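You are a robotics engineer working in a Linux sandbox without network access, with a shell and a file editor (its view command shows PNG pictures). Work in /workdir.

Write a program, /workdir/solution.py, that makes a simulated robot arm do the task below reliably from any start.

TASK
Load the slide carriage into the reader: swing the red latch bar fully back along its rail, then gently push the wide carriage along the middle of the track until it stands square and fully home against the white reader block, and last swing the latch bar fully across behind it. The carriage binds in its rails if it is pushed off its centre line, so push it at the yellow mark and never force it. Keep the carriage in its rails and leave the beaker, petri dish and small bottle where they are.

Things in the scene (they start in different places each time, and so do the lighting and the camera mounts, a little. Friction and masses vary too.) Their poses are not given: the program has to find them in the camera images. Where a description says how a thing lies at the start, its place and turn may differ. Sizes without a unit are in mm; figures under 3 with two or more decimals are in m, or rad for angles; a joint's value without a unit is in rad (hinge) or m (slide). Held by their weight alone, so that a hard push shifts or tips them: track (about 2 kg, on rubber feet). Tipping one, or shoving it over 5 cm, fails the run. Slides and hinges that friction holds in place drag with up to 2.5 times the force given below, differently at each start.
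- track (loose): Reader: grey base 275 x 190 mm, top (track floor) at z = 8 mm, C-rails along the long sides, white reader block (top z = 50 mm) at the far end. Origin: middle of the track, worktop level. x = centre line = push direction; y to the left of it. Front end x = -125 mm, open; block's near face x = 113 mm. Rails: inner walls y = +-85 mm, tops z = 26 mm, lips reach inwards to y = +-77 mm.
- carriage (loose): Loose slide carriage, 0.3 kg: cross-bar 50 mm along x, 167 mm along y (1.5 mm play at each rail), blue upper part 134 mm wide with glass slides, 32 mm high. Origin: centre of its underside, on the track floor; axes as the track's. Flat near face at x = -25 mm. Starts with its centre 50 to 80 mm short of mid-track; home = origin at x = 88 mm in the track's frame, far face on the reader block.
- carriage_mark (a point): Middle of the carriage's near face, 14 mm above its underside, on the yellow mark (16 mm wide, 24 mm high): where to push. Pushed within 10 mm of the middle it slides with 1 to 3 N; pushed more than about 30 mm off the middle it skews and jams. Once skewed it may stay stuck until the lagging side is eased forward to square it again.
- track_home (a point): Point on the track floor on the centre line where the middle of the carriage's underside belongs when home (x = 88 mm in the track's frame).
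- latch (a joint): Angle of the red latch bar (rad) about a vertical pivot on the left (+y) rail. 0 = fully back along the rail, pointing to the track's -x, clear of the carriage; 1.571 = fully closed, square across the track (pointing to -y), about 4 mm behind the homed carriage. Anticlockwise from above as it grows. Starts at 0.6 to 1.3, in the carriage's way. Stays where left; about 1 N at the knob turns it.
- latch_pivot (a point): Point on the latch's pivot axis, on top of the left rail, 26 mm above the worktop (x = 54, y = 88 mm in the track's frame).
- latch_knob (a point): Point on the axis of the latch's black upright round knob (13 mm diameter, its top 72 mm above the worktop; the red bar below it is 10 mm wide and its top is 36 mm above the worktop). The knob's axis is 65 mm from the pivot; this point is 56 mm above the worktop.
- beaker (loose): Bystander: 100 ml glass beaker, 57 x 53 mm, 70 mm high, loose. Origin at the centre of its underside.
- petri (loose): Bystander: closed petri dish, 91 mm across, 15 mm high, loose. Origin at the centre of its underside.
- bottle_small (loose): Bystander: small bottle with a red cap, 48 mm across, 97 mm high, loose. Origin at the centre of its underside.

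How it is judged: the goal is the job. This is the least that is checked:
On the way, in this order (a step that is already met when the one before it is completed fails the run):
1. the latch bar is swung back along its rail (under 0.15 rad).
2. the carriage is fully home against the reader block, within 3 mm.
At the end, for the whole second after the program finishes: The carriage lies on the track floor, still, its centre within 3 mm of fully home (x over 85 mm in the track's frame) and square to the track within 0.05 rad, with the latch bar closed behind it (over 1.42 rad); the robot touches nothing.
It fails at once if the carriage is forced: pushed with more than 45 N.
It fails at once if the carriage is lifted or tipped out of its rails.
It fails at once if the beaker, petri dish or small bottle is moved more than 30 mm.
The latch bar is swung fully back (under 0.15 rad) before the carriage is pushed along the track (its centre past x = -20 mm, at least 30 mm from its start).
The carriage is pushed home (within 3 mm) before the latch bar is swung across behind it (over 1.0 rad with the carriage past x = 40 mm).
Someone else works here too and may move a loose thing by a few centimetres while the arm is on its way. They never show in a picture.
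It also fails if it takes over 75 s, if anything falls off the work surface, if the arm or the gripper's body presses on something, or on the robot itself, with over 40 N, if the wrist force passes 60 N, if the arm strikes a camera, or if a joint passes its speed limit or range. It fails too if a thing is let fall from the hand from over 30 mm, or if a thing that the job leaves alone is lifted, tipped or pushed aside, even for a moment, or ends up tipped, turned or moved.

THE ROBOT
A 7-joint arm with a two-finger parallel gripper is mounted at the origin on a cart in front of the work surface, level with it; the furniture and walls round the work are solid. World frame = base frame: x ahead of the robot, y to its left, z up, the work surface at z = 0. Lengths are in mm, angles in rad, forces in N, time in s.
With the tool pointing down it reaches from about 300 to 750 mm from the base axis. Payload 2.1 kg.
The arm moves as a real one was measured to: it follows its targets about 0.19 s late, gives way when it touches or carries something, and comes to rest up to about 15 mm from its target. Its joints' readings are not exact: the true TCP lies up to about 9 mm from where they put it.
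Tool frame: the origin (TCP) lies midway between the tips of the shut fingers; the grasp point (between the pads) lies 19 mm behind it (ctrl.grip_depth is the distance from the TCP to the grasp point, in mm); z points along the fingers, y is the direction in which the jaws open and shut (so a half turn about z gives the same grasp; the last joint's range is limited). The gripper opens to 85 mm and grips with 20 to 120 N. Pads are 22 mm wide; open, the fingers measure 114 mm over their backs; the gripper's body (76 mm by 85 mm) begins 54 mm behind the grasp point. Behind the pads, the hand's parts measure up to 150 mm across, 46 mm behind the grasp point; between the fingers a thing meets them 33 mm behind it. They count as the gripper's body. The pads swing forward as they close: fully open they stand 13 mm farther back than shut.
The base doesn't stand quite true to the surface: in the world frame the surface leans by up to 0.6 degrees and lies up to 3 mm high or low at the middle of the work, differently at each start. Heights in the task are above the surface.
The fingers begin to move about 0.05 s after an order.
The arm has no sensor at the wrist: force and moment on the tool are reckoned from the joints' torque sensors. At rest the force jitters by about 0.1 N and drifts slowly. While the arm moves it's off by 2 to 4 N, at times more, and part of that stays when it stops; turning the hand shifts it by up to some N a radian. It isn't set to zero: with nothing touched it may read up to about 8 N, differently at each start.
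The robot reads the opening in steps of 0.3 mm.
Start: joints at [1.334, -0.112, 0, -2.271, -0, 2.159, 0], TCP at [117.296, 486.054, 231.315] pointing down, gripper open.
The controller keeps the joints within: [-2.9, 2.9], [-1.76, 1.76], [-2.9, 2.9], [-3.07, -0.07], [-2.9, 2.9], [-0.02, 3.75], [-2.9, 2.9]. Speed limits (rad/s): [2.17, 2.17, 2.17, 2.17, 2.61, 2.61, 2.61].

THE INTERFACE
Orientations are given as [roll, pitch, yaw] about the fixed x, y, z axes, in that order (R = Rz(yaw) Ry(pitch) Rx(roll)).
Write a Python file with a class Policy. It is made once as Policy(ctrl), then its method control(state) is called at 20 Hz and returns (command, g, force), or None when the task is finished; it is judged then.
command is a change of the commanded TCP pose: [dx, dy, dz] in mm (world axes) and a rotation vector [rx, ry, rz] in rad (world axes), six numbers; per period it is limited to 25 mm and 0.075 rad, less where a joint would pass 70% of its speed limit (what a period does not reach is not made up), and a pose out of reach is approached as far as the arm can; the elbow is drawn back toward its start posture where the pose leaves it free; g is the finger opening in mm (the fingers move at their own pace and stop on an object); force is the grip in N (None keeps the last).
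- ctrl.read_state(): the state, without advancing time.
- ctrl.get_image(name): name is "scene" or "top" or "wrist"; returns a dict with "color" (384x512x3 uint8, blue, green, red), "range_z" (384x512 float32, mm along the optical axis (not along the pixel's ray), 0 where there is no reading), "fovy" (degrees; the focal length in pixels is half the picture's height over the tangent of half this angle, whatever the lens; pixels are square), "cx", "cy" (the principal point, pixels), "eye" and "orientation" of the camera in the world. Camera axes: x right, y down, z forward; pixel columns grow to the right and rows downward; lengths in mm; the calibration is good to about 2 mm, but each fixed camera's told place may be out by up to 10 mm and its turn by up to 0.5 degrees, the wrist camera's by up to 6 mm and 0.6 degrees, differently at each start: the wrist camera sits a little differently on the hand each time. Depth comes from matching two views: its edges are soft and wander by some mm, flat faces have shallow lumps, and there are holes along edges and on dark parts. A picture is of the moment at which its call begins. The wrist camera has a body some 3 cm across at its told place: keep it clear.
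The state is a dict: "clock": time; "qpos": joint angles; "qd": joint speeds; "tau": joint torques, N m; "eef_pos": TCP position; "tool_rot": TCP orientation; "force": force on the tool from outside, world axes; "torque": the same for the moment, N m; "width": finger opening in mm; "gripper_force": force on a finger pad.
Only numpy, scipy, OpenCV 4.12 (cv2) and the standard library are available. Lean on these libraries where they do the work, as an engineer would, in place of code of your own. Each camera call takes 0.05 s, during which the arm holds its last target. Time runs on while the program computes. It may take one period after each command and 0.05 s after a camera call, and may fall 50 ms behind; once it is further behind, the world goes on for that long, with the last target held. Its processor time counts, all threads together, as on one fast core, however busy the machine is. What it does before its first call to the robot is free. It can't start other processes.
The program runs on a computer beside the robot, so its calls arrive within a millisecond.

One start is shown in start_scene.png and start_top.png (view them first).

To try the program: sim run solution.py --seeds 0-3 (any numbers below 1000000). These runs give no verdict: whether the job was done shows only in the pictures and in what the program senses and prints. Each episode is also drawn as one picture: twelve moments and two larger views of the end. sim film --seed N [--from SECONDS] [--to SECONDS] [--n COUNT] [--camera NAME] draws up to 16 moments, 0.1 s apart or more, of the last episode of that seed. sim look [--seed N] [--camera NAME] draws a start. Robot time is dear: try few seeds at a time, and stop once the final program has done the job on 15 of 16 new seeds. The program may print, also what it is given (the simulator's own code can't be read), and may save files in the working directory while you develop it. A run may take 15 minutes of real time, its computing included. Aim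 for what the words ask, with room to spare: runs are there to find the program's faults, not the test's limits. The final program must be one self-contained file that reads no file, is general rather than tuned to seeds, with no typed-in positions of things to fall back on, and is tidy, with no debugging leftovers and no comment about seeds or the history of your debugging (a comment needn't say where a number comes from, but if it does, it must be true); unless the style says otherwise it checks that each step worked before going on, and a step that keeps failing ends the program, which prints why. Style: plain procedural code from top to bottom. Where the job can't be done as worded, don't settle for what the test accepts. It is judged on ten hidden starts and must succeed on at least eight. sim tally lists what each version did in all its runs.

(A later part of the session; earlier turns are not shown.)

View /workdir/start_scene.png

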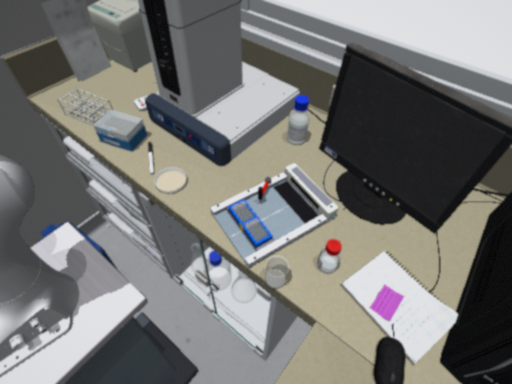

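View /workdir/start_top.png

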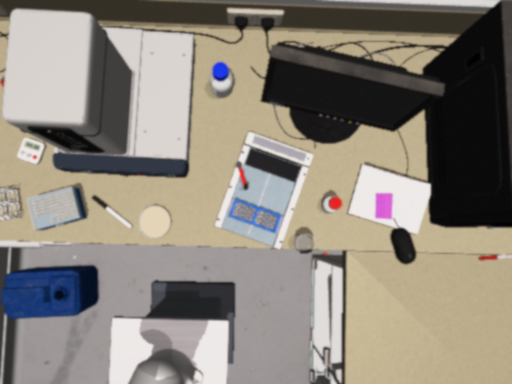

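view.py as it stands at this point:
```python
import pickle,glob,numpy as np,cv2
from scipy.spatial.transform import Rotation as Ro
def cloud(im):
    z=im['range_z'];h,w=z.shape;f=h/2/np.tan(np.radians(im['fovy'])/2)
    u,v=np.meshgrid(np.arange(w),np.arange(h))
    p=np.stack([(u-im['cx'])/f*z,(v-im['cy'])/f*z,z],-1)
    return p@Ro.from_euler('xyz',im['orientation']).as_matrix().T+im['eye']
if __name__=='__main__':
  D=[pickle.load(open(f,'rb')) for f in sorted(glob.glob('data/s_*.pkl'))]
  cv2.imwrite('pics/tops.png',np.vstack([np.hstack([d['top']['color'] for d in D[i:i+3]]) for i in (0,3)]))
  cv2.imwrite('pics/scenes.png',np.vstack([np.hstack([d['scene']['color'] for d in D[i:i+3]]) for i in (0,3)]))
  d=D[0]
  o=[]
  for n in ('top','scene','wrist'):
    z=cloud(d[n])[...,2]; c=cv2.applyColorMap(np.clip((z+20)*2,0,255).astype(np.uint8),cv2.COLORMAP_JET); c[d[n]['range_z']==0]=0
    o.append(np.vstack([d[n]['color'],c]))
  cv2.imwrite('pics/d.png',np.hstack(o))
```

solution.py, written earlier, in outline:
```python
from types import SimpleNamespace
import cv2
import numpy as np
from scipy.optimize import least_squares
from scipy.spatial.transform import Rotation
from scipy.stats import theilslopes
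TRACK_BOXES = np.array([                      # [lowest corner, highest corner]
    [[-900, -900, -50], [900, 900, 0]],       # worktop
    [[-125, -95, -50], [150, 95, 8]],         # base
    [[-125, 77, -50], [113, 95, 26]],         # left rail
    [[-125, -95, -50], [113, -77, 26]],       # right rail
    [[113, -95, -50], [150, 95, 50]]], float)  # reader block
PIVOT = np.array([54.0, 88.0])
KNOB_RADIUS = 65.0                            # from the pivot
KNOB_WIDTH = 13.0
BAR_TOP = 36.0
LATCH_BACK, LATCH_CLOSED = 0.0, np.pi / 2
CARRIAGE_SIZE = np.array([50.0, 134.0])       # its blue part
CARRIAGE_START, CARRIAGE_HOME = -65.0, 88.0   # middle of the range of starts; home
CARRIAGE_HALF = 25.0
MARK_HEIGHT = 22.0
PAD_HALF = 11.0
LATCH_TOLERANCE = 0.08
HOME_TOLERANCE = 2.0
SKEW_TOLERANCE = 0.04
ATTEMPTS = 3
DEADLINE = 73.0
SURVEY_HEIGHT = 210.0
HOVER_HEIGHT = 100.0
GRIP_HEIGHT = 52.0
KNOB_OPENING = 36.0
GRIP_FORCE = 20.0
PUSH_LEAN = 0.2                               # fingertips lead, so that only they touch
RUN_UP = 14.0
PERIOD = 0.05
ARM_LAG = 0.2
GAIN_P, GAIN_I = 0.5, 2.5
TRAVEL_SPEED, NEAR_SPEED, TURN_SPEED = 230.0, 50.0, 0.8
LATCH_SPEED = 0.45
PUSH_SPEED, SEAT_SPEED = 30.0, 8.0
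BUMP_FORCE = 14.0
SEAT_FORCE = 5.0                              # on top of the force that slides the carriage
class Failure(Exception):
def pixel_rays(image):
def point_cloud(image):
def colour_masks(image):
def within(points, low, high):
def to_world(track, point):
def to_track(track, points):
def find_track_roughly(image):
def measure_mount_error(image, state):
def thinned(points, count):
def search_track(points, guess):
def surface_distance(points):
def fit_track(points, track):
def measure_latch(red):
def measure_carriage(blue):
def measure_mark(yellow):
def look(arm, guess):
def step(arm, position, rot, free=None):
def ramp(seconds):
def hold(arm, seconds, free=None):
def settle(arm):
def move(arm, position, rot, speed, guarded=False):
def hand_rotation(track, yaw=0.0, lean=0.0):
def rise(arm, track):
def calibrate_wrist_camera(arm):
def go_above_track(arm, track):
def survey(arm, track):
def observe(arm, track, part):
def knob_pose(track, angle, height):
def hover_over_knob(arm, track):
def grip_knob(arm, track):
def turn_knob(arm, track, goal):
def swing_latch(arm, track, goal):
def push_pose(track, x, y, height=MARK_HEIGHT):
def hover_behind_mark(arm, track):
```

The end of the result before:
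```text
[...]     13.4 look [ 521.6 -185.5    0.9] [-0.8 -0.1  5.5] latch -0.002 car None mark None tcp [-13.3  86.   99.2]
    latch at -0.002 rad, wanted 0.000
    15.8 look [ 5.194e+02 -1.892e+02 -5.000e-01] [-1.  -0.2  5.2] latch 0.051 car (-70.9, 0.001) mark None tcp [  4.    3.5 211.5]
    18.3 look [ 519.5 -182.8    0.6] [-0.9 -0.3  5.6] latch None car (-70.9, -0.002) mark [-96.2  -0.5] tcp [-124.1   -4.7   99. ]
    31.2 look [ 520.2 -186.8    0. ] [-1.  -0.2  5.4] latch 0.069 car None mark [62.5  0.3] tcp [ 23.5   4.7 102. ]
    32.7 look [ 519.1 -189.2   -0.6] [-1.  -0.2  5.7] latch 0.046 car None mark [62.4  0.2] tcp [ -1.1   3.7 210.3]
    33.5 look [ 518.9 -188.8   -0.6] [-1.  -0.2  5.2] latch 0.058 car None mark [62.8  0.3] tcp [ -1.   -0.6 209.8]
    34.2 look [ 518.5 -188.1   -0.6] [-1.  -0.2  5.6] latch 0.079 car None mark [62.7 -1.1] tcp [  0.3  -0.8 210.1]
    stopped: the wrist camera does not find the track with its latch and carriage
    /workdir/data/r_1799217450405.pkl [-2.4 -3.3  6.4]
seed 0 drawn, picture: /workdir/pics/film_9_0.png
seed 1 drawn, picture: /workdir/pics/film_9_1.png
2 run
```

```bash
cd /workdir; cat > v6.py <<'E'
from view import *
import sys
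np.set_printoptions(precision=1,suppress=True,linewidth=200)
L,I=pickle.load(open(sys.argv[1],'rb'))
W=[i['color'] for i in I][:12]
while len(W)%3: W.append(W[0]*0)
cv2.imwrite('pics/w.png',np.vstack([np.hstack(W[i:i+3]) for i in range(0,len(W),3)]))
if len(sys.argv)>2:
 for l in L[::int(sys.argv[2])]:
  if l['track'] is None: continue
  o,r=l['track'];R=Ro.from_rotvec(r).inv();st=l['st']
  print('%.2f'%st['clock'],'/'.join(l['names'][:2]),R.apply(st['eef_pos']-o),'err',R.apply(l['exp']-st['eef_pos']),'trim',R.apply(l['trim']),'%.1f'%l['drive'],'F',R.apply(st['force']),'w%.1f'%st['width'])
E
python3 v6.py data/r_1799217449021.pkl 4
```

View /workdir/pics/w.png

View /workdir/pics/film_9_0.png

```text
4.96 move/hover_over_knob [ 12.7   7.6 207.5] err [-2.5 -0.6 -1.6] trim [-2.2 -2.2  6.6] 0.0 F [ 4.7 -2.9 -4. ] w13.4
5.16 move/hover_over_knob [  8.5  10.3 202.3] err [ 2.7 -0.5 -7.9] trim [-2.7 -2.2  4.8] 0.0 F [ 4.4 -4.7 -1.5] w35.9
5.36 move/hover_over_knob [  7.5  16.2 179.1] err [ 5.7 -0.4 -9. ] trim [-0.8 -1.9  2.7] 0.0 F [ 5.3 -3.4 -0.9] w35.9
5.56 move/hover_over_knob [ 11.8  23.2 142.1] err [ 3.9 -0.  -1.7] trim [ 1.2 -1.5  0.7] 0.0 F [ 4.6 -4.  -2.7] w35.9
5.76 move/hover_over_knob [ 15.2  29.  109.1] err [2.6 0.3 6.8] trim [ 2.9 -0.7 -0.7] 0.0 F [ 4.5 -3.3 -3.6] w35.9
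5.96 hold/settle [15.1 32.8 95.3] err [ 3.5 -0.9  9.7] trim [ 4.5 -0.5  1.1] 0.0 F [ 6.4 -6.2 -3.7] w35.9
6.16 hold/settle [19.5 32.7 98.4] err [-0.5  0.1  3.2] trim [ 5.7 -0.7  3.1] 0.0 F [ 4.8 -3.8 -4.4] w35.9
6.36 hold/settle [21.4 32.1 99.5] err [-2.4  0.9  1. ] trim [ 4.8 -0.4  3.9] 0.0 F [ 5.9 -4.5 -4.4] w35.9
6.56 hold/settle [21.1 34.3 98.9] err [-2.  -1.2  1.3] trim [ 3.7 -0.2  4.4] 0.0 F [ 5.3 -5.1 -3.4] w35.9
6.76 hold/settle [21.  34.9 98.6] err [-1.9 -1.8  1.5] trim [ 2.8 -1.1  5.1] 0.0 F [ 4.7 -4.3 -3.3] w35.9
7.09 move/grip_knob [21.4 31.7 99.1] err [-2.2 -0.2 -0.5] trim [ 1.7 -1.4  5.3] 0.0 F [ 3.7 -4.3 -3.5] w35.9
7.29 move/grip_knob [18.8 33.2 96.3] err [ 0.3 -1.3 -4.5] trim [ 0.8 -1.7  3.8] 0.0 F [ 5.7 -4.9 -3.3] w35.9
7.49 move/grip_knob [15.7 33.3 85.1] err [ 3.2 -0.9 -5.1] trim [ 1.6 -2.3  1.8] 0.0 F [ 6.1 -4.5 -2.2] w35.9
7.69 move/grip_knob [15.7 32.7 67.5] err [ 2.9  0.3 -0.6] trim [ 3.2 -2.5 -0.2] 0.0 F [ 5.9 -3.9 -2.8] w35.9
7.89 hold/settle [15.  33.6 52.6] err [ 3.4 -0.1  4.8] trim [ 4.7 -2.3 -0.7] 0.0 F [ 6.1 -4.5 -2.6] w35.9
8.09 hold/settle [16.  34.2 50.3] err [ 2.3 -0.6  3.4] trim [ 6.4 -2.5  1.2] 0.0 F [ 5.7 -3.9 -2.6] w35.9
8.29 hold/grip_knob [20.1 33.6 53.1] err [-1.7  0.1 -0.6] trim [ 6.8 -2.6  1.8] 0.0 F [ 4.6 -5.8 -1.7] w30.1
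8.49 hold/grip_knob [20.6 34.  53.2] err [-2.3 -0.3 -1. ] trim [ 6.8 -2.6  1.8] 0.0 F [ 3.6 -6.3  0. ] w12.1
8.69 hold/grip_knob [20.6 34.  53.1] err [-2.3 -0.3 -1. ] trim [ 6.8 -2.6  1.8] 0.0 F [ 3.2 -5.8  1.8] w12.1
8.89 hold/grip_knob [20.6 33.9 53.1] err [-2.3 -0.3 -1.1] trim [ 6.8 -2.6  1.8] 0.0 F [ 3.  -5.7  2.1] w12.1
9.09 turn_knob/swing_latch [20.6 33.9 53.1] err [-2.5 -0.1 -1.1] trim [ 6.8 -2.6  1.8] -0.9 F [ 2.8 -6.5  1.8] w12.1
9.29 turn_knob/swing_latch [20.6 34.  53.1] err [-4.2  1.  -1.1] trim [ 6.8 -2.6  1.8] -2.4 F [ 3.6 -7.3  2.5] w12.1
9.49 turn_knob/swing_latch [17.4 36.1 53.1] err [-4.4  1.5 -1.1] trim [ 6.8 -2.6  1.8] -5.0 F [ 4.7 -7.1 -0.4] w12.1
9.69 turn_knob/swing_latch [11.1 41.5 53.2] err [-2.6  0.4 -1.2] trim [ 6.8 -2.6  1.8] -7.4 F [  4.4 -11.8   0.3] w12.1
9.89 turn_knob/swing_latch [ 5.3 47.7 53.4] err [-1.9 -0.1 -1.4] trim [ 6.8 -2.6  1.8] -9.1 F [  2.6 -12.3   2.5] w12.1
10.09 turn_knob/swing_latch [-0.1 55.3 53.5] err [-1.2 -0.7 -1.5] trim [ 6.8 -2.6  1.8] -10.4 F [ 1.7 -9.7  2. ] w12.1
10.29 turn_knob/swing_latch [-4.4 63.7 53.7] err [-0.9 -1.4 -1.7] trim [ 6.8 -2.6  1.8] -11.2 F [  1.5 -12.1   1. ] w12.1
10.49 turn_knob/swing_latch [-7.2 72.  53.9] err [-0.8 -1.9 -1.9] trim [ 6.8 -2.6  1.8] -11.5 F [ -1.4 -10.7   1.2] w12.1
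10.69 turn_knob/swing_latch [-8.8 79.5 54.1] err [-1.  -2.3 -2.1] trim [ 6.8 -2.6  1.8] -11.4 F [ -1.4 -11.3   2.2] w12.1
10.89 turn_knob/swing_latch [-9.5 85.3 54.1] err [-1.1 -2.5 -2.1] trim [ 6.8 -2.6  1.8] -10.9 F [ -2.  -11.    2.5] w12.1
11.09 turn_knob/swing_latch [-9.7 88.2 54.3] err [-1.2 -2.  -2.3] trim [ 6.8 -2.6  1.8] -10.2 F [ -0.7 -11.   -1.5] w12.1
11.29 turn_knob/swing_latch [-9.6 88.5 54.3] err [-1.3 -1.1 -2.3] trim [ 6.8 -2.6  1.8] -9.5 F [ -1.8 -11.1  -2.4] w12.1
11.49 turn_knob/swing_latch [-9.7 88.6 54.3] err [-1.3 -0.8 -2.3] trim [ 6.8 -2.6  1.8] -9.1 F [ -1.9 -10.8  -2.6] w12.1
11.69 hold/swing_latch [-9.5 89.1 54.2] err [-1.5 -1.1 -2.2] trim [ 6.8 -2.6  1.8] -9.0 F [ 0.2 -8.5 -4.1] w25.4
11.89 hold/swing_latch [-9.  86.3 54.2] err [-2.   1.7 -2.2] trim [ 6.8 -2.6  1.8] -9.0 F [ 2.1 -7.6 -4.5] w35.9
12.09 move/rise [-8.9 85.8 54.1] err [-2.1  2.2 -2.1] trim [ 6.6 -2.3  1.6] -9.0 F [ 2.4 -7.2 -4.4] w35.9
12.29 move/rise [-9.2 87.7 54. ] err [-1.8  0.3  3.2] trim [ 5.6 -1.5  1.7] -9.0 F [ 0.8 -6.9 -4.4] w35.9
12.49 move/rise [-5.3 89.8 64.1] err [-5.7 -1.8  9.3] trim [ 4.2 -1.7  3.7] -9.0 F [ 3.6 -6.3 -3.6] w35.9
12.69 hold/settle [-4.  89.6 89.2] err [-7.  -1.6  0.9] trim [ 2.3 -2.1  5.7] -9.0 F [ 0.9 -7.  -3.2] w35.9
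12.89 hold/settle [ -4.5  89.3 104.1] err [-6.5 -1.3 -7.2] trim [ 0.2 -2.3  5.1] -9.0 F [ 2.6 -7.7 -1.9] w35.9
13.09 hold/settle [-10.5  88.7 100. ] err [-0.5 -0.7 -1. ] trim [-1.6 -2.7  3.3] -9.0 F [ 2.6 -6.9 -2.1] w35.9
13.39 move/go_above_track [-14.6  85.9  96.9] err [ 2.2 -0.2  2.5] trim [-0.8 -2.9  4. ] -9.0 F [ 1.4 -8.3 -2.3] w15.2
13.59 move/go_above_track [-12.7  84.   99.8] err [ 0.8 -1.7  4.1] trim [ 0.2 -3.7  5.9] -9.0 F [ 2.1 -7.6 -3. ] w0.0
13.79 move/go_above_track [ -9.4  75.4 110.3] err [-1.6  0.1  2.5] trim [ 0.2 -5.2  7.9] -9.0 F [ 2.1 -6.2 -2.9] w0.0
13.99 move/go_above_track [ -8.1  62.4 126.2] err [-1.5  3.4 -0.8] trim [-0.5 -5.7  9.9] -9.0 F [ 1.9 -5.5 -2.6] w0.0
14.19 move/go_above_track [ -7.   50.9 144.5] err [-0.9  3.1 -3.9] trim [-0.8 -5.4 10.7] -9.0 F [ 4.3 -7.2 -2.9] w0.0
14.39 move/go_above_track [ -5.3  38.5 161.5] err [-0.7  2.8 -4.6] trim [-1.  -5.6 10.6] -9.0 F [ 4.9 -6.8 -3.2] w0.0
14.59 move/go_above_track [ -3.3  24.6 177.3] err [-0.8  4.1 -4.2] trim [-1.1 -5.6 10.4] -9.0 F [ 5.3 -5.5 -4.9] w0.0
14.79 move/go_above_track [ -1.6  13.3 192.2] err [-0.9  4.1 -4.5] trim [-1.4 -4.9 10.1] -9.0 F [ 6.6 -3.9 -3.5] w0.0
14.99 move/go_above_track [ -0.4   5.6 203.6] err [-0.8  2.8 -4.4] trim [-1.6 -4.2  9.3] -9.0 F [ 4.6 -2.9 -2.4] w0.0
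15.19 hold/settle [  0.2   0.8 209.4] err [-0.7  2.1 -3.2] trim [-1.9 -3.7  8.1] -9.0 F [ 5.4 -3.2 -1.5] w0.0
15.39 hold/settle [  0.3   0.3 210.1] err [-0.5  0.6 -1.3] trim [-2.2 -3.   7.2] -9.0 F [ 5.8 -3.6 -3.3] w0.0
15.70 move/hover_behind_mark [  2.6   3.6 210.6] err [-0.9 -1.  -1. ] trim [-2.4 -3.3  6.8] -9.0 F [ 6.  -3.7 -3.5] w0.0
15.90 move/hover_behind_mark [ -1.7   3.  206.6] err [-3.1 -0.8 -3.6] trim [-4.  -3.8  5.2] -9.0 F [ 5.4 -2.1 -2. ] w0.0
16.10 move/hover_behind_mark [-15.8   2.2 186.9] err [-3.8 -0.3  0.4] trim [-6.2 -3.6  3.2] -9.0 F [ 6.1 -2.2 -2.3] w0.0
16.30 move/hover_behind_mark [-39.7   2.8 159.1] err [-0.7 -1.4  6.2] trim [-8.4 -3.4  1.9] -9.0 F [ 6.1 -3.4 -2.7] w0.0
16.50 move/hover_behind_mark [-68.    2.5 132.7] err [ 4.8 -1.6  8.5] trim [-10.1  -4.1   2.6] -9.0 F [ 7.1 -1.2 -3.1] w0.0
16.70 move/hover_behind_mark [-93.2   0.8 112.6] err [ 9.7 -0.3  7.1] trim [-9.2 -4.8  4. ] -9.0 F [ 3.9 -2.1 -2.4] w0.0
16.90 hold/settle [-107.8    0.4  100. ] err [11.  -0.3  5.5] trim [-6.9 -5.3  5.4] -9.0 F [ 7.8 -3.3 -1.7] w0.0
17.10 hold/settle [-110.5   -0.    97.9] err [8.7 0.1 2.4] trim [-4.5 -6.2  7.2] -9.0 F [ 7.2 -3.3 -1.5] w0.0
17.30 hold/settle [-109.4   -0.8  100.1] err [ 6.   0.9 -1.5] trim [-2.3 -6.5  7.3] -9.0 F [ 6.4 -3.5 -2.4] w0.0
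17.50 hold/settle [-109.1   -0.8  100.3] err [ 5.2  0.8 -2.3] trim [-0.2 -6.3  6.3] -9.0 F [ 6.4 -4.8 -3.1] w0.0
17.70 hold/settle [-108.6   -0.9  100.6] err [ 4.6  0.9 -2.7] trim [ 1.8 -6.   5.1] -9.0 F [ 5.5 -4.6 -4. ] w0.0
18.02 move/push_carriage_home [-108.3   -7.3  100.2] err [ 3.7  0.8 -3. ] trim [ 3.7 -5.7  3.7] -9.0 F [ 5.7 -3.8 -3. ] w0.0
18.22 move/push_carriage_home [-107.5   -7.3   99.2] err [ 2.8  1.  -3.4] trim [ 5.4 -5.2  2. ] -9.0 F [ 5.3 -4.  -3. ] w0.0
18.42 move/push_carriage_home [-106.6   -7.3   93.1] err [ 1.7  1.4 -3.1] trim [ 6.6 -4.6 -0. ] -9.0 F [ 6.1 -4.7 -1.2] w0.0
18.62 move/push_carriage_home [-106.2   -7.1   80.8] err [ 1.2  2.  -0.8] trim [ 7.3 -3.7 -2. ] -9.0 F [ 4.9 -3.  -2.1] w0.0
18.82 move/push_carriage_home [-106.6   -6.3   65.1] err [1.3 2.1 1.8] trim [ 7.8 -2.5 -3.6] -9.0 F [ 5.4 -2.6 -2.2] w0.0
19.02 move/push_carriage_home [-106.8   -5.4   49.4] err [1.2 2.3 3.4] trim [ 8.5 -1.3 -4. ] -9.0 F [ 6.6 -3.7 -1.8] w0.0
19.22 move/push_carriage_home [-106.2   -3.6   35.8] err [0.4 1.5 3.5] trim [ 8.9 -0.1 -4. ] -9.0 F [ 5.8 -0.7 -1.1] w0.0
19.42 move/push_carriage_home [-106.    -0.7   24.8] err [-0.1 -0.6  3.9] trim [ 8.9  0.3 -3.5] -9.0 F [ 5.4 -2.8 -2.8] w0.0
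19.62 hold/settle [-105.9   -0.1   18.7] err [-0.3 -0.7  4.1] trim [ 8.8  0.  -2.2] -9.0 F [ 7.1 -0.4 -1. ] w0.0
19.82 hold/settle [-104.9   -0.1   18.6] err [-1.3 -0.6  2.1] trim [ 8.6 -0.3 -0.8] -9.0 F [ 6.3 -1.2 -0.4] w0.0
20.02 hold/settle [-104.6   -0.1   18.8] err [-1.7 -0.5  1.3] trim [ 7.8 -0.6  0. ] -9.0 F [ 5.9 -0.8 -0.7] w0.0
20.22 hold/settle [-104.5   -0.1   18.8] err [-1.7 -0.5  1.1] trim [ 6.9 -0.8  0.6] -9.0 F [ 5.9 -0.7 -0.7] w0.0
20.42 hold/settle [-104.6   -0.1   18.8] err [-1.7 -0.5  1. ] trim [ 6.1 -1.   1.1] -9.0 F [ 6.  -0.9 -0.7] w0.0
20.62 push_to_block/push_carriage_home [-104.6   -0.1   18.8] err [-1.6 -0.5  1. ] trim [ 5.3 -1.3  1.6] -9.0 F [ 6.3 -0.8 -0.8] w0.0
20.82 push_to_block/push_carriage_home [-104.6   -0.1   18.8] err [-0.7 -0.5  1. ] trim [ 4.7 -1.5  2.2] -9.0 F [ 6.3 -0.8 -0.8] w0.0
21.02 push_to_block/push_carriage_home [-103.7   -0.1   19.2] err [ 1.4 -0.5  0.6] trim [ 5.2 -1.8  2.7] -9.0 F [ 5.9 -0.6 -0.8] w0.0
21.22 push_to_block/push_carriage_home [-97.2  -0.4  22.7] err [-0.3 -0.2 -2.9] trim [ 6.3 -2.   2.4] -9.0 F [ 5.4 -1.5  0.2] w0.0
21.42 push_to_block/push_carriage_home [-90.8  -0.5  23.7] err [-1.  -0.1 -3.9] trim [ 6.5 -2.   0.6] -9.0 F [ 3.3 -1.   2. ] w0.0
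21.62 push_to_block/push_carriage_home [-86.7  -0.6  21.9] err [ 0.8  0.  -2.1] trim [ 7.2 -2.1 -1. ] -9.0 F [ 3.3 -1.6 -0.7] w0.0
21.82 push_to_block/push_carriage_home [-78.8  -0.8  21.4] err [-1.2  0.2 -1.6] trim [ 8. -2. -2.] -9.0 F [ 4.4 -0.1  0.5] w0.0
22.02 push_to_block/push_carriage_home [-72.1  -1.1  20.7] err [-1.9  0.5 -0.9] trim [ 7.9 -1.8 -2.7] -9.0 F [ 3.1 -1.9  0.4] w0.0
22.22 push_to_block/push_carriage_home [-66.8  -1.3  20. ] err [-1.2  0.7 -0.2] trim [ 7.8 -1.6 -2.9] -9.0 F [ 2.9 -1.6 -0.3] w0.0
22.42 push_to_block/push_carriage_home [-60.8  -1.5  20. ] err [-1.2  0.9 -0.2] trim [ 8.  -1.2 -3. ] -9.0 F [ 3.4 -0.9 -0.3] w0.0
22.62 push_to_block/push_carriage_home [-54.5  -1.4  20. ] err [-1.5  0.8 -0.1] trim [ 8.1 -0.7 -3.1] -9.0 F [ 3.6 -2.6 -0.5] w0.0
22.82 push_to_block/push_carriage_home [-48.5  -1.1  19.9] err [-1.5  0.5 -0.1] trim [ 8.1 -0.4 -3.2] -9.0 F [ 3.8 -1.  -0.3] w0.0
23.02 push_to_block/push_carriage_home [-42.6  -0.9  19.9] err [-1.4  0.3 -0.1] trim [ 8.1 -0.2 -3.2] -9.0 F [ 4.1 -3.5  0.9] w0.0
23.22 push_to_block/push_carriage_home [-36.6  -0.8  19.8] err [-1.4  0.2 -0. ] trim [ 8.2 -0.  -3.2] -9.0 F [ 2.5 -2.5  0.3] w0.0
23.42 push_to_block/push_carriage_home [-30.8  -0.9  19.8] err [-1.1  0.3  0. ] trim [ 8.2  0.1 -3.2] -9.0 F [ 3.  -2.6 -0. ] w0.0
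23.62 push_to_block/push_carriage_home [-25.3  -1.1  19.8] err [-0.7  0.5  0. ] trim [ 8.5  0.3 -3.2] -9.0 F [ 3.3 -4.7 -1.2] w0.0
23.82 push_to_block/push_carriage_home [-19.1  -1.4  19.7] err [-0.9  0.8  0.1] trim [ 8.9  0.6 -3.2] -9.0 F [ 3.3 -4.  -0.5] w0.0
24.02 push_to_block/push_carriage_home [-12.9  -1.6  19.7] err [-1.1  1.   0.1] trim [ 9.1  1.1 -3.1] -9.0 F [ 3.3 -3.6 -2. ] w0.0
24.22 push_to_block/push_carriage_home [-7.1 -1.7 19.7] err [-0.9  1.1  0.1] trim [ 9.4  1.6 -3.1] -9.0 F [ 4.5 -3.8 -0.4] w0.0
24.42 push_to_block/push_carriage_home [-1.4 -1.9 19.6] err [-0.6  1.3  0.2] trim [ 9.8  2.2 -3. ] -9.0 F [ 3.8 -5.7  1.3] w0.0
24.62 push_to_block/push_carriage_home [ 4.5 -2.  19.6] err [-0.5  1.4  0.2] trim [10.2  2.8 -2.9] -9.0 F [ 1.8 -3.3  0.9] w0.0
24.82 push_to_block/push_carriage_home [10.5 -2.2 19.6] err [-0.5  1.6  0.2] trim [10.7  3.6 -2.8] -9.0 F [ 0.3 -4.1  0.6] w0.0
25.02 push_to_block/push_carriage_home [16.3 -2.4 19.6] err [-0.3  1.8  0.2] trim [11.3  4.4 -2.7] -9.0 F [ 2.2 -6.  -0.1] w0.0
25.22 push_to_block/push_carriage_home [22.1 -2.6 19.6] err [-0.1  2.   0.3] trim [11.9  5.4 -2.6] -9.0 F [ 0.4 -5.9 -0.7] w-0.0
25.42 push_to_block/push_carriage_home [28.  -2.9 19.6] err [0.  2.3 0.3] trim [12.6  6.4 -2.4] -9.0 F [ 2.3 -6.2  0.9] w-0.0
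25.62 push_to_block/push_carriage_home [33.9 -3.2 19.5] err [-0.2  2.6  0.3] trim [13.4  7.6 -2.3] -9.0 F [ 1.3 -7.3  1.5] w-0.0
25.82 push_to_block/push_carriage_home [38.8 -3.4 19.5] err [-0.4  2.8  0.4] trim [13.8  8.9 -2.1] -9.0 F [-0.2 -8.1  3.1] w-0.0
26.02 push_to_block/push_carriage_home [42.  -3.3 19.4] err [-0.1  2.7  0.4] trim [14.1 10.4 -2. ] -9.0 F [ 1.1 -7.   2.3] w-0.0
26.22 push_to_block/push_carriage_home [46.1  1.2 18. ] err [-1.6 -1.8  1.8] trim [14.1 11.  -1.6] -9.0 F [ 2.1 -7.3 -1.7] w-0.0
26.42 push_to_block/push_carriage_home [50.8  6.3 18. ] err [-4.4 -6.9  1.9] trim [13.1  9.2 -0.6] -9.0 F [ 2.7 -5.7 -2.4] w0.0
26.62 push_to_block/push_carriage_home [51.4  6.4 18. ] err [-3.2 -7.   1.8] trim [11.9  6.6  0.4] -9.0 F [ 2.4 -5.7 -2.5] w0.0
26.82 push_to_block/push_carriage_home [51.4  6.3 18.1] err [-1.6 -6.9  1.8] trim [10.7  4.1  1.3] -9.0 F [ 2.8 -4.9 -2.9] w0.0
27.02 push_to_block/push_carriage_home [51.4  6.1 18.2] err [ 0.  -6.7  1.6] trim [10.   1.8  2.2] -9.0 F [ 2.8 -3.7 -3.9] w-0.0
27.22 push_to_block/push_carriage_home [51.4  5.1 18.2] err [ 1.6 -5.7  1.6] trim [10.2 -0.3  3. ] -9.0 F [ 2.3 -2.  -4.2] w-0.0
27.42 push_to_block/push_carriage_home [51.5  3.7 18.3] err [ 3.2 -4.3  1.6] trim [11.2 -2.1  3.8] -9.0 F [ 2.5 -0.9 -3.8] w-0.0
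27.62 push_to_block/push_carriage_home [51.6  3.4 18.4] err [ 4.7 -4.   1.5] trim [13.1 -3.6  4.6] -9.0 F [-0.3  0.2 -3. ] w-0.0
27.82 push_to_block/push_carriage_home [51.6  3.3 18.5] err [ 6.2 -3.9  1.3] trim [15.5 -4.9  5.3] -9.0 F [-2.8  0.3 -2.6] w-0.0
28.02 move/push_carriage_home [51.7  3.2 18.6] err [ 0.  0. -0.] trim [ 5.7 -1.2  1.4] -9.0 F [-5.4  1.2 -1.6] w-0.0
28.22 move/push_carriage_home [51.1  3.5 17.5] err [-3.7 -0.3  1.1] trim [ 4.8 -1.2  1.5] -9.0 F [ 2.5 -3.1 -1.1] w-0.0
28.42 move/push_carriage_home [45.4  3.8 13.9] err [-9.3 -0.7  4.7] trim [ 2.5 -0.6  2.6] -9.0 F [ 6.8 -2.2 -2. ] w0.0
28.62 move/rise [34.4  4.1 15.6] err [-4.7 -0.9  4.6] trim [ 0.3 -0.1  4.6] -9.0 F [ 7.2 -1.5 -3. ] w0.0
28.82 move/rise [33.3  4.  27.1] err [-5.6 -0.8  2.8] trim [-1.7 -0.4  6.7] -9.0 F [ 3.6 -0.8 -4.3] w0.0
29.02 move/rise [34.8  3.7 47.4] err [-7.8 -0.5  0. ] trim [-3.8 -0.3  8.7] -9.0 F [ 5.6 -1.9 -2.8] w0.0
29.22 move/rise [33.6  3.1 73.4] err [-6.8  0.1 -5.1] trim [-6.   0.1 10.3] -9.0 F [ 5.3 -2.4 -3.3] w0.0
29.42 move/rise [31.   2.7 95.9] err [-4.2  0.5 -9.6] trim [-8.3  0.4  9.1] -9.0 F [ 6.5 -2.5 -2.7] w0.0
29.62 hold/settle [ 27.3   2.5 103.8] err [-0.5  0.7 -8.2] trim [-9.7  0.7  7.1] -9.0 F [ 5.2 -2.4 -3. ] w0.0
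29.82 hold/settle [ 24.6   2.5 102.1] err [ 2.1  0.6 -3.5] trim [-9.4  1.1  5.1] -9.0 F [ 5.2 -1.  -2.8] w0.0
30.02 hold/settle [ 24.3   2.6 101.8] err [ 2.5  0.6 -2.2] trim [-8.2  1.4  3.8] -9.0 F [ 5.4 -1.  -2.1] w0.0
30.22 hold/settle [ 24.3   2.5 101.8] err [ 2.4  0.6 -2. ] trim [-7.   1.7  2.8] -9.0 F [ 5.5 -1.1 -2.1] w0.0
30.42 hold/settle [ 24.3   2.5 101.8] err [ 2.5  0.7 -1.9] trim [-5.7  2.   1.9] -9.0 F [ 5.7 -1.1 -2.1] w0.0
30.67 move/go_above_track [ 24.3   6.3 102.5] err [1.7 0.4 2.5] trim [-4.6  2.3  1.6] -9.0 F [ 5.8 -0.9 -1.7] w0.0
30.87 move/go_above_track [ 15.2   4.8 121.3] err [ 1.2 -0.6 22.3] trim [-5.2  2.1  3.6] -9.0 F [ 5.4 -3.5 -5.1] w0.0
31.07 hold/settle [  5.8   1.7 192.7] err [-0.2 -0.3 -5.6] trim [-6.4  1.6  5.6] -9.0 F [ 5.4 -3.2 -1.6] w0.0
31.27 hold/settle [  1.1   0.8 223.8] err [  0.7  -0.4 -21. ] trim [-6.9  1.3  4.1] -9.0 F [ 7.3 -2.2 -3.3] w0.0
31.47 hold/settle [ -2.3   1.  214.9] err [ 2.9 -0.8 -7.2] trim [-6.3  0.9  2.1] -9.0 F [ 5.2 -2.  -3.1] w0.0
31.67 hold/settle [ -3.6   1.1 209.1] err [ 3.7 -1.1  0.2] trim [-4.7  0.4  0.8] -9.0 F [ 5.7 -2.7 -1.9] w0.0
31.87 hold/settle [ -3.3   1.1 208.9] err [ 3.4 -1.1  0.9] trim [-2.8 -0.1  1.2] -9.0 F [ 6.2 -2.7 -1.9] w0.0
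32.12 move/go_above_track [ -0.5   3.9 210.6] err [ 1.6 -0.7 -0.8] trim [-1.4 -0.6  1.3] -9.0 F [ 6.4 -2.4 -2.1] w0.0
32.32 move/go_above_track [ -0.5   2.6 210.5] err [ 1.1 -0.9 -0.6] trim [-0.8 -1.3  1. ] -9.0 F [ 5.7 -1.5 -2. ] w0.0
32.52 hold/settle [ -0.6  -0.3 210.1] err [ 0.8  0.9 -0.1] trim [-0.4 -1.5  0.8] -9.0 F [ 5.4 -2.3 -3.4] w0.0
32.77 move/go_above_track [ -0.8  -1.  210.2] err [ 0.7  0.9 -0.1] trim [-0.  -1.1  0.7] -9.0 F [ 5.8 -2.9 -2.7] w0.0
32.97 move/go_above_track [ -0.8  -1.1 210.1] err [ 0.8  0.9 -0. ] trim [ 0.3 -0.6  0.7] -9.0 F [ 5.3 -3.  -2.4] w0.0
33.17 hold/settle [ -0.8  -1.1 209.9] err [0.8 1.  0.2] trim [ 0.7 -0.2  0.7] -9.0 F [ 5.4 -2.6 -2.2] w0.0
```

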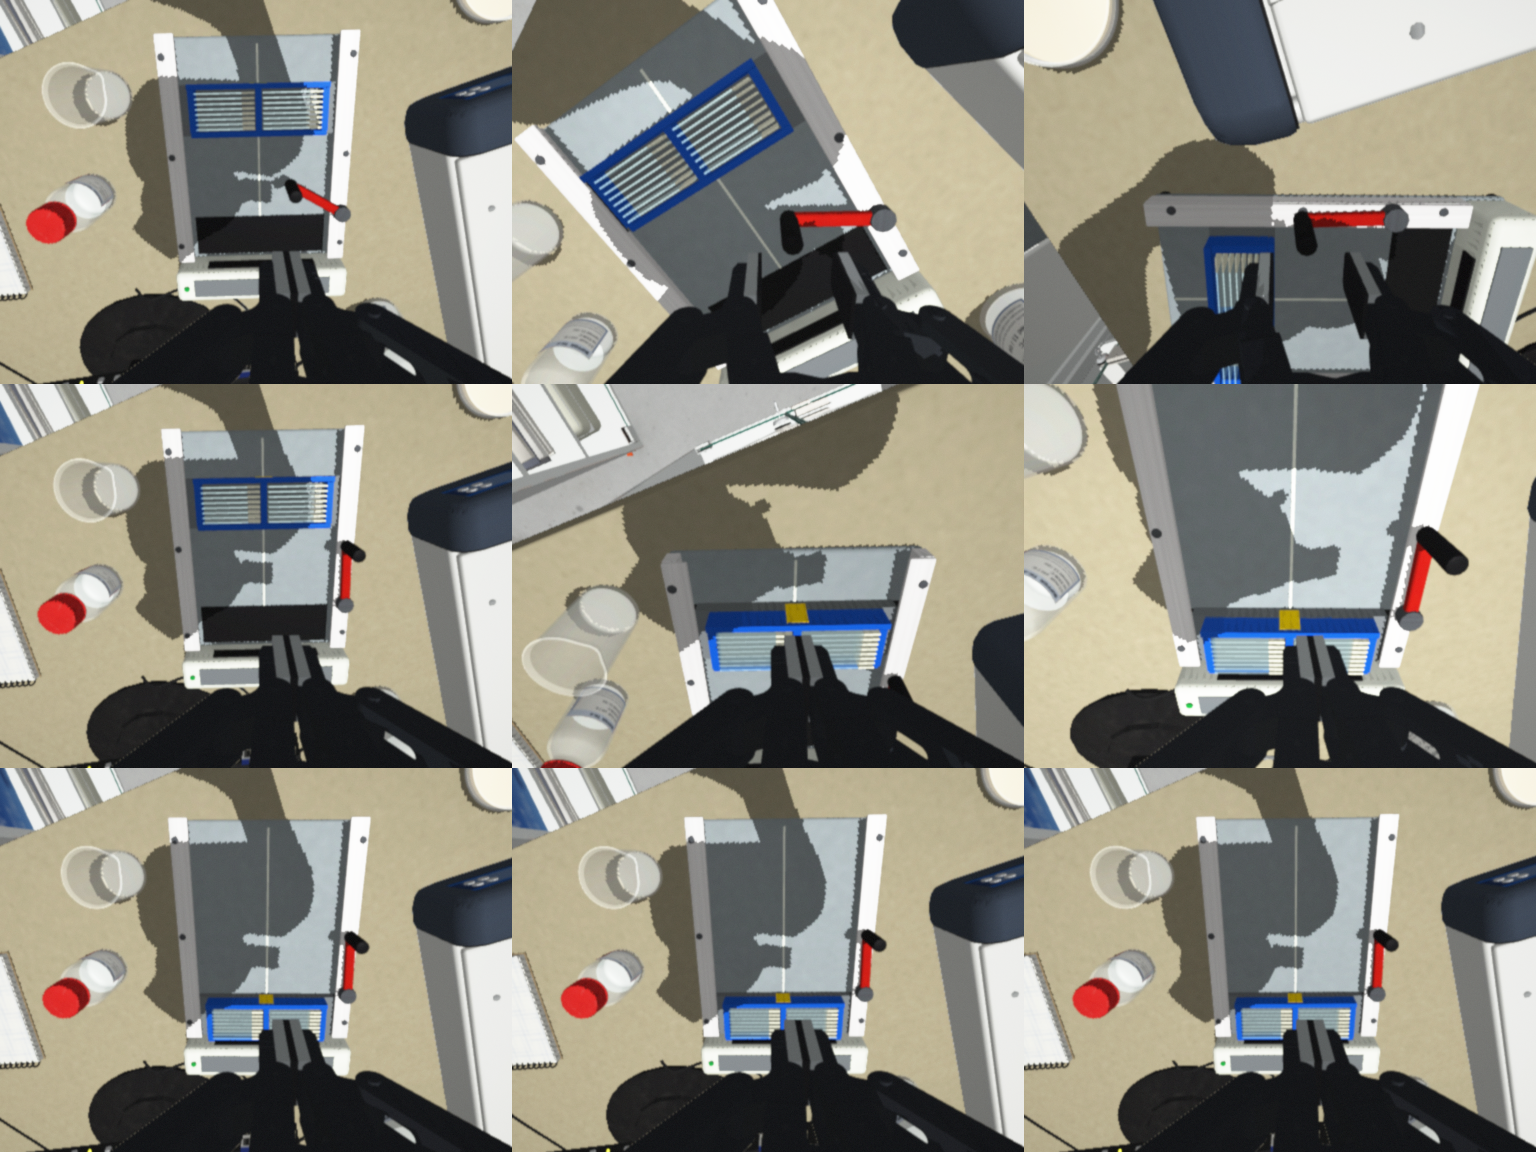

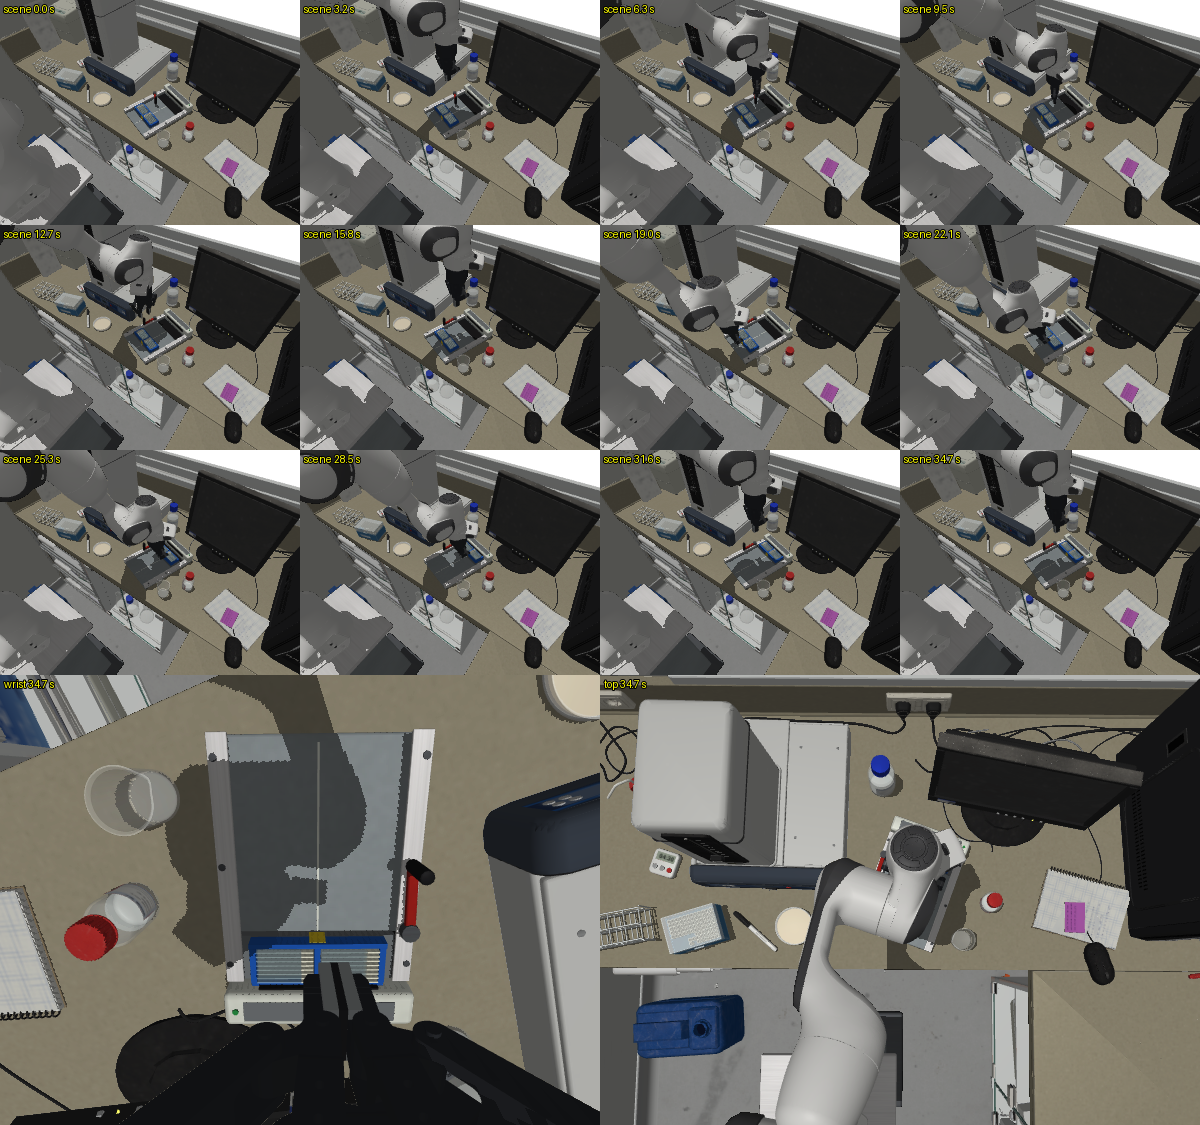

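```bash
cd /workdir; cat > t2.py <<'E'
from view import *
import solution as S
from types import SimpleNamespace as N
np.set_printoptions(precision=3,suppress=True,linewidth=200)
tiles=[]
for f in sorted(glob.glob('data/r_*')):
  L,I=pickle.load(open(f,'rb'))
  for d in I:
    arm=N(ctrl=N(get_image=lambda n:d),state=d['st'],mount_error=d['e'])
    t=S.look(arm,N(origin=d['guess'][0],rot=Ro.from_rotvec(d['guess'][1])))
    eye=S.to_track(t,d['eye']+Ro.from_euler('xyz',d['st']['tool_rot']).apply(d['e'])); rays=S.pixel_rays(d)@t.rot.as_matrix()
    red=S.colour_masks(d)[1]; r=rays[red]; out=[]
    for z in (36,33,31):
        p=(eye+r*((z-eye[2])/r[:,2:]))[:,:2]; s=S.PIVOT-p; s=s[abs(np.linalg.norm(s,axis=1)-33)<18]
        if len(s)<20: continue
        out.append(np.median(np.arctan2(s[:,1],s[:,0])))
    if out:
        w,v=np.linalg.eigh(np.cov(s.T)); a=v[:,1]*np.sign(v[:,1]@s.mean(0)); 
        P=eye+rays*d['range_z'][...,None]; k=P[(abs(P[...,2]-72)<2)&(abs(np.linalg.norm(P[...,:2]-S.PIVOT,axis=-1)-65)<15)&(P[...,0]<75)&(P[...,1]<110)]
        ks=S.PIVOT-k[:,:2].mean(0)
        print('%.3f'%t.latch,np.array(out),'pca %.3f'%np.arctan2(a[1],a[0]),'knob %.3f %.1f'%(np.arctan2(ks[1],ks[0]),np.linalg.norm(ks)),len(k),t.origin,d['st']['qpos'])
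        g=np.stack(np.meshgrid(np.arange(-30,75,.3),np.arange(110,10,-.3)),-1); G=np.dstack([g,np.full(g.shape[:2],36.)])-eye
        c=G@t.rot.as_matrix().T@Ro.from_euler('xyz',d['orientation']).as_matrix(); fo=192/np.tan(np.radians(d['fovy'])/2)
        im=cv2.remap(d['color'],(c[...,0]/c[...,2]*fo+d['cx']).astype('f'),(c[...,1]/c[...,2]*fo+d['cy']).astype('f'),cv2.INTER_CUBIC)
        cv2.circle(im,(280,73),2,(0,255,0),-1); cv2.line(im,(280,73),(63,73),(0,255,0)); tiles.append(im)
    else: print('none',t.origin,d['st']['qpos'])
cv2.imwrite('pics/f.png',np.vstack([np.hstack(tiles[i:i+4]) for i in (0,4,8,12)]))
E
python3 t2.py
```

View /workdir/pics/f.png

```text
1.004 [1.017 1.034 1.045] pca 1.018 knob 1.011 65.9 63 [ 544.891 -201.315    3.118] [-0.011  0.176 -0.342 -1.987  0.078  2.163 -0.044]
0.990 [0.98  1.023 1.046] pca 1.032 knob 1.009 64.1 264 [ 545.092 -199.646    3.442] [-0.109  0.357 -0.186 -2.025  0.072  2.379  0.55 ]
-0.009 [-0.009  0.031  0.058] pca 0.033 knob 0.011 64.5 222 [ 546.568 -197.536    3.692] [-0.098  0.281 -0.094 -2.133  0.024  2.419  1.68 ]
0.084 [0.069 0.051 0.034] pca 0.044 knob 0.062 66.2 94 [ 544.912 -201.29     3.184] [-0.334  0.126 -0.01  -2.03   0.001  2.175  0.001]
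none [ 547.736 -194.728    3.73 ] [-0.35  -0.047 -0.009 -2.671 -0.005  2.823 -0.012]
0.087 [0.095 0.05  0.021] pca 0.035 knob 0.076 64.5 324 [ 546.103 -198.429    3.045] [-0.322  0.257 -0.011 -2.242 -0.029  2.722  0.013]
0.094 [0.073 0.048 0.027] pca 0.042 knob 0.078 63.0 89 [ 544.215 -201.049    3.209] [-0.322  0.117 -0.011 -2.045 -0.029  2.176  0.013]
0.099 [0.076 0.056 0.033] pca 0.032 knob 0.062 65.3 99 [ 544.286 -201.023    3.073] [-0.331  0.118 -0.011 -2.043 -0.029  2.176  0.013]
0.091 [0.074 0.051 0.03 ] pca 0.047 knob 0.054 65.5 100 [ 544.366 -201.165    3.077] [-0.331  0.119 -0.01  -2.041 -0.029  2.176  0.013]
1.223 [1.24  1.276 1.3  ] pca 1.237 knob 1.239 63.7 90 [ 519.937 -188.82    -0.45 ] [ 0.066  0.007 -0.386 -2.194 -0.01   2.209 -0.389]
1.217 [1.21  1.249 1.275] pca 1.233 knob 1.249 64.4 161 [ 520.139 -187.892    0.284] [-0.091  0.295 -0.185 -2.132  0.06   2.425 -0.067]
-0.002 [-0.002  0.036  0.062] pca 0.043 knob 0.021 66.0 257 [ 521.621 -185.518    0.867] [-0.099  0.131 -0.095 -2.365  0.006  2.501  1.272]
0.051 [ 0.038  0.011 -0.005] pca 0.068 knob 0.050 66.4 111 [ 519.384 -189.193   -0.494] [-0.271  0.05  -0.063 -2.138 -0.003  2.207 -0.407]
Traceback (most recent call last):
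  File "/workdir/t2.py", line 21, in <module>
    print('%.3f'%t.latch,np.array(out),'pca %.3f'%np.arctan2(a[1],a[0]),'knob %.3f %.1f'%(np.arctan2(ks[1],ks[0]),np.linalg.norm(ks)),len(k),t.origin,d['st']['qpos'])
          ~~~~~~^~~~~~~~
TypeError: must be real number, not NoneType
```

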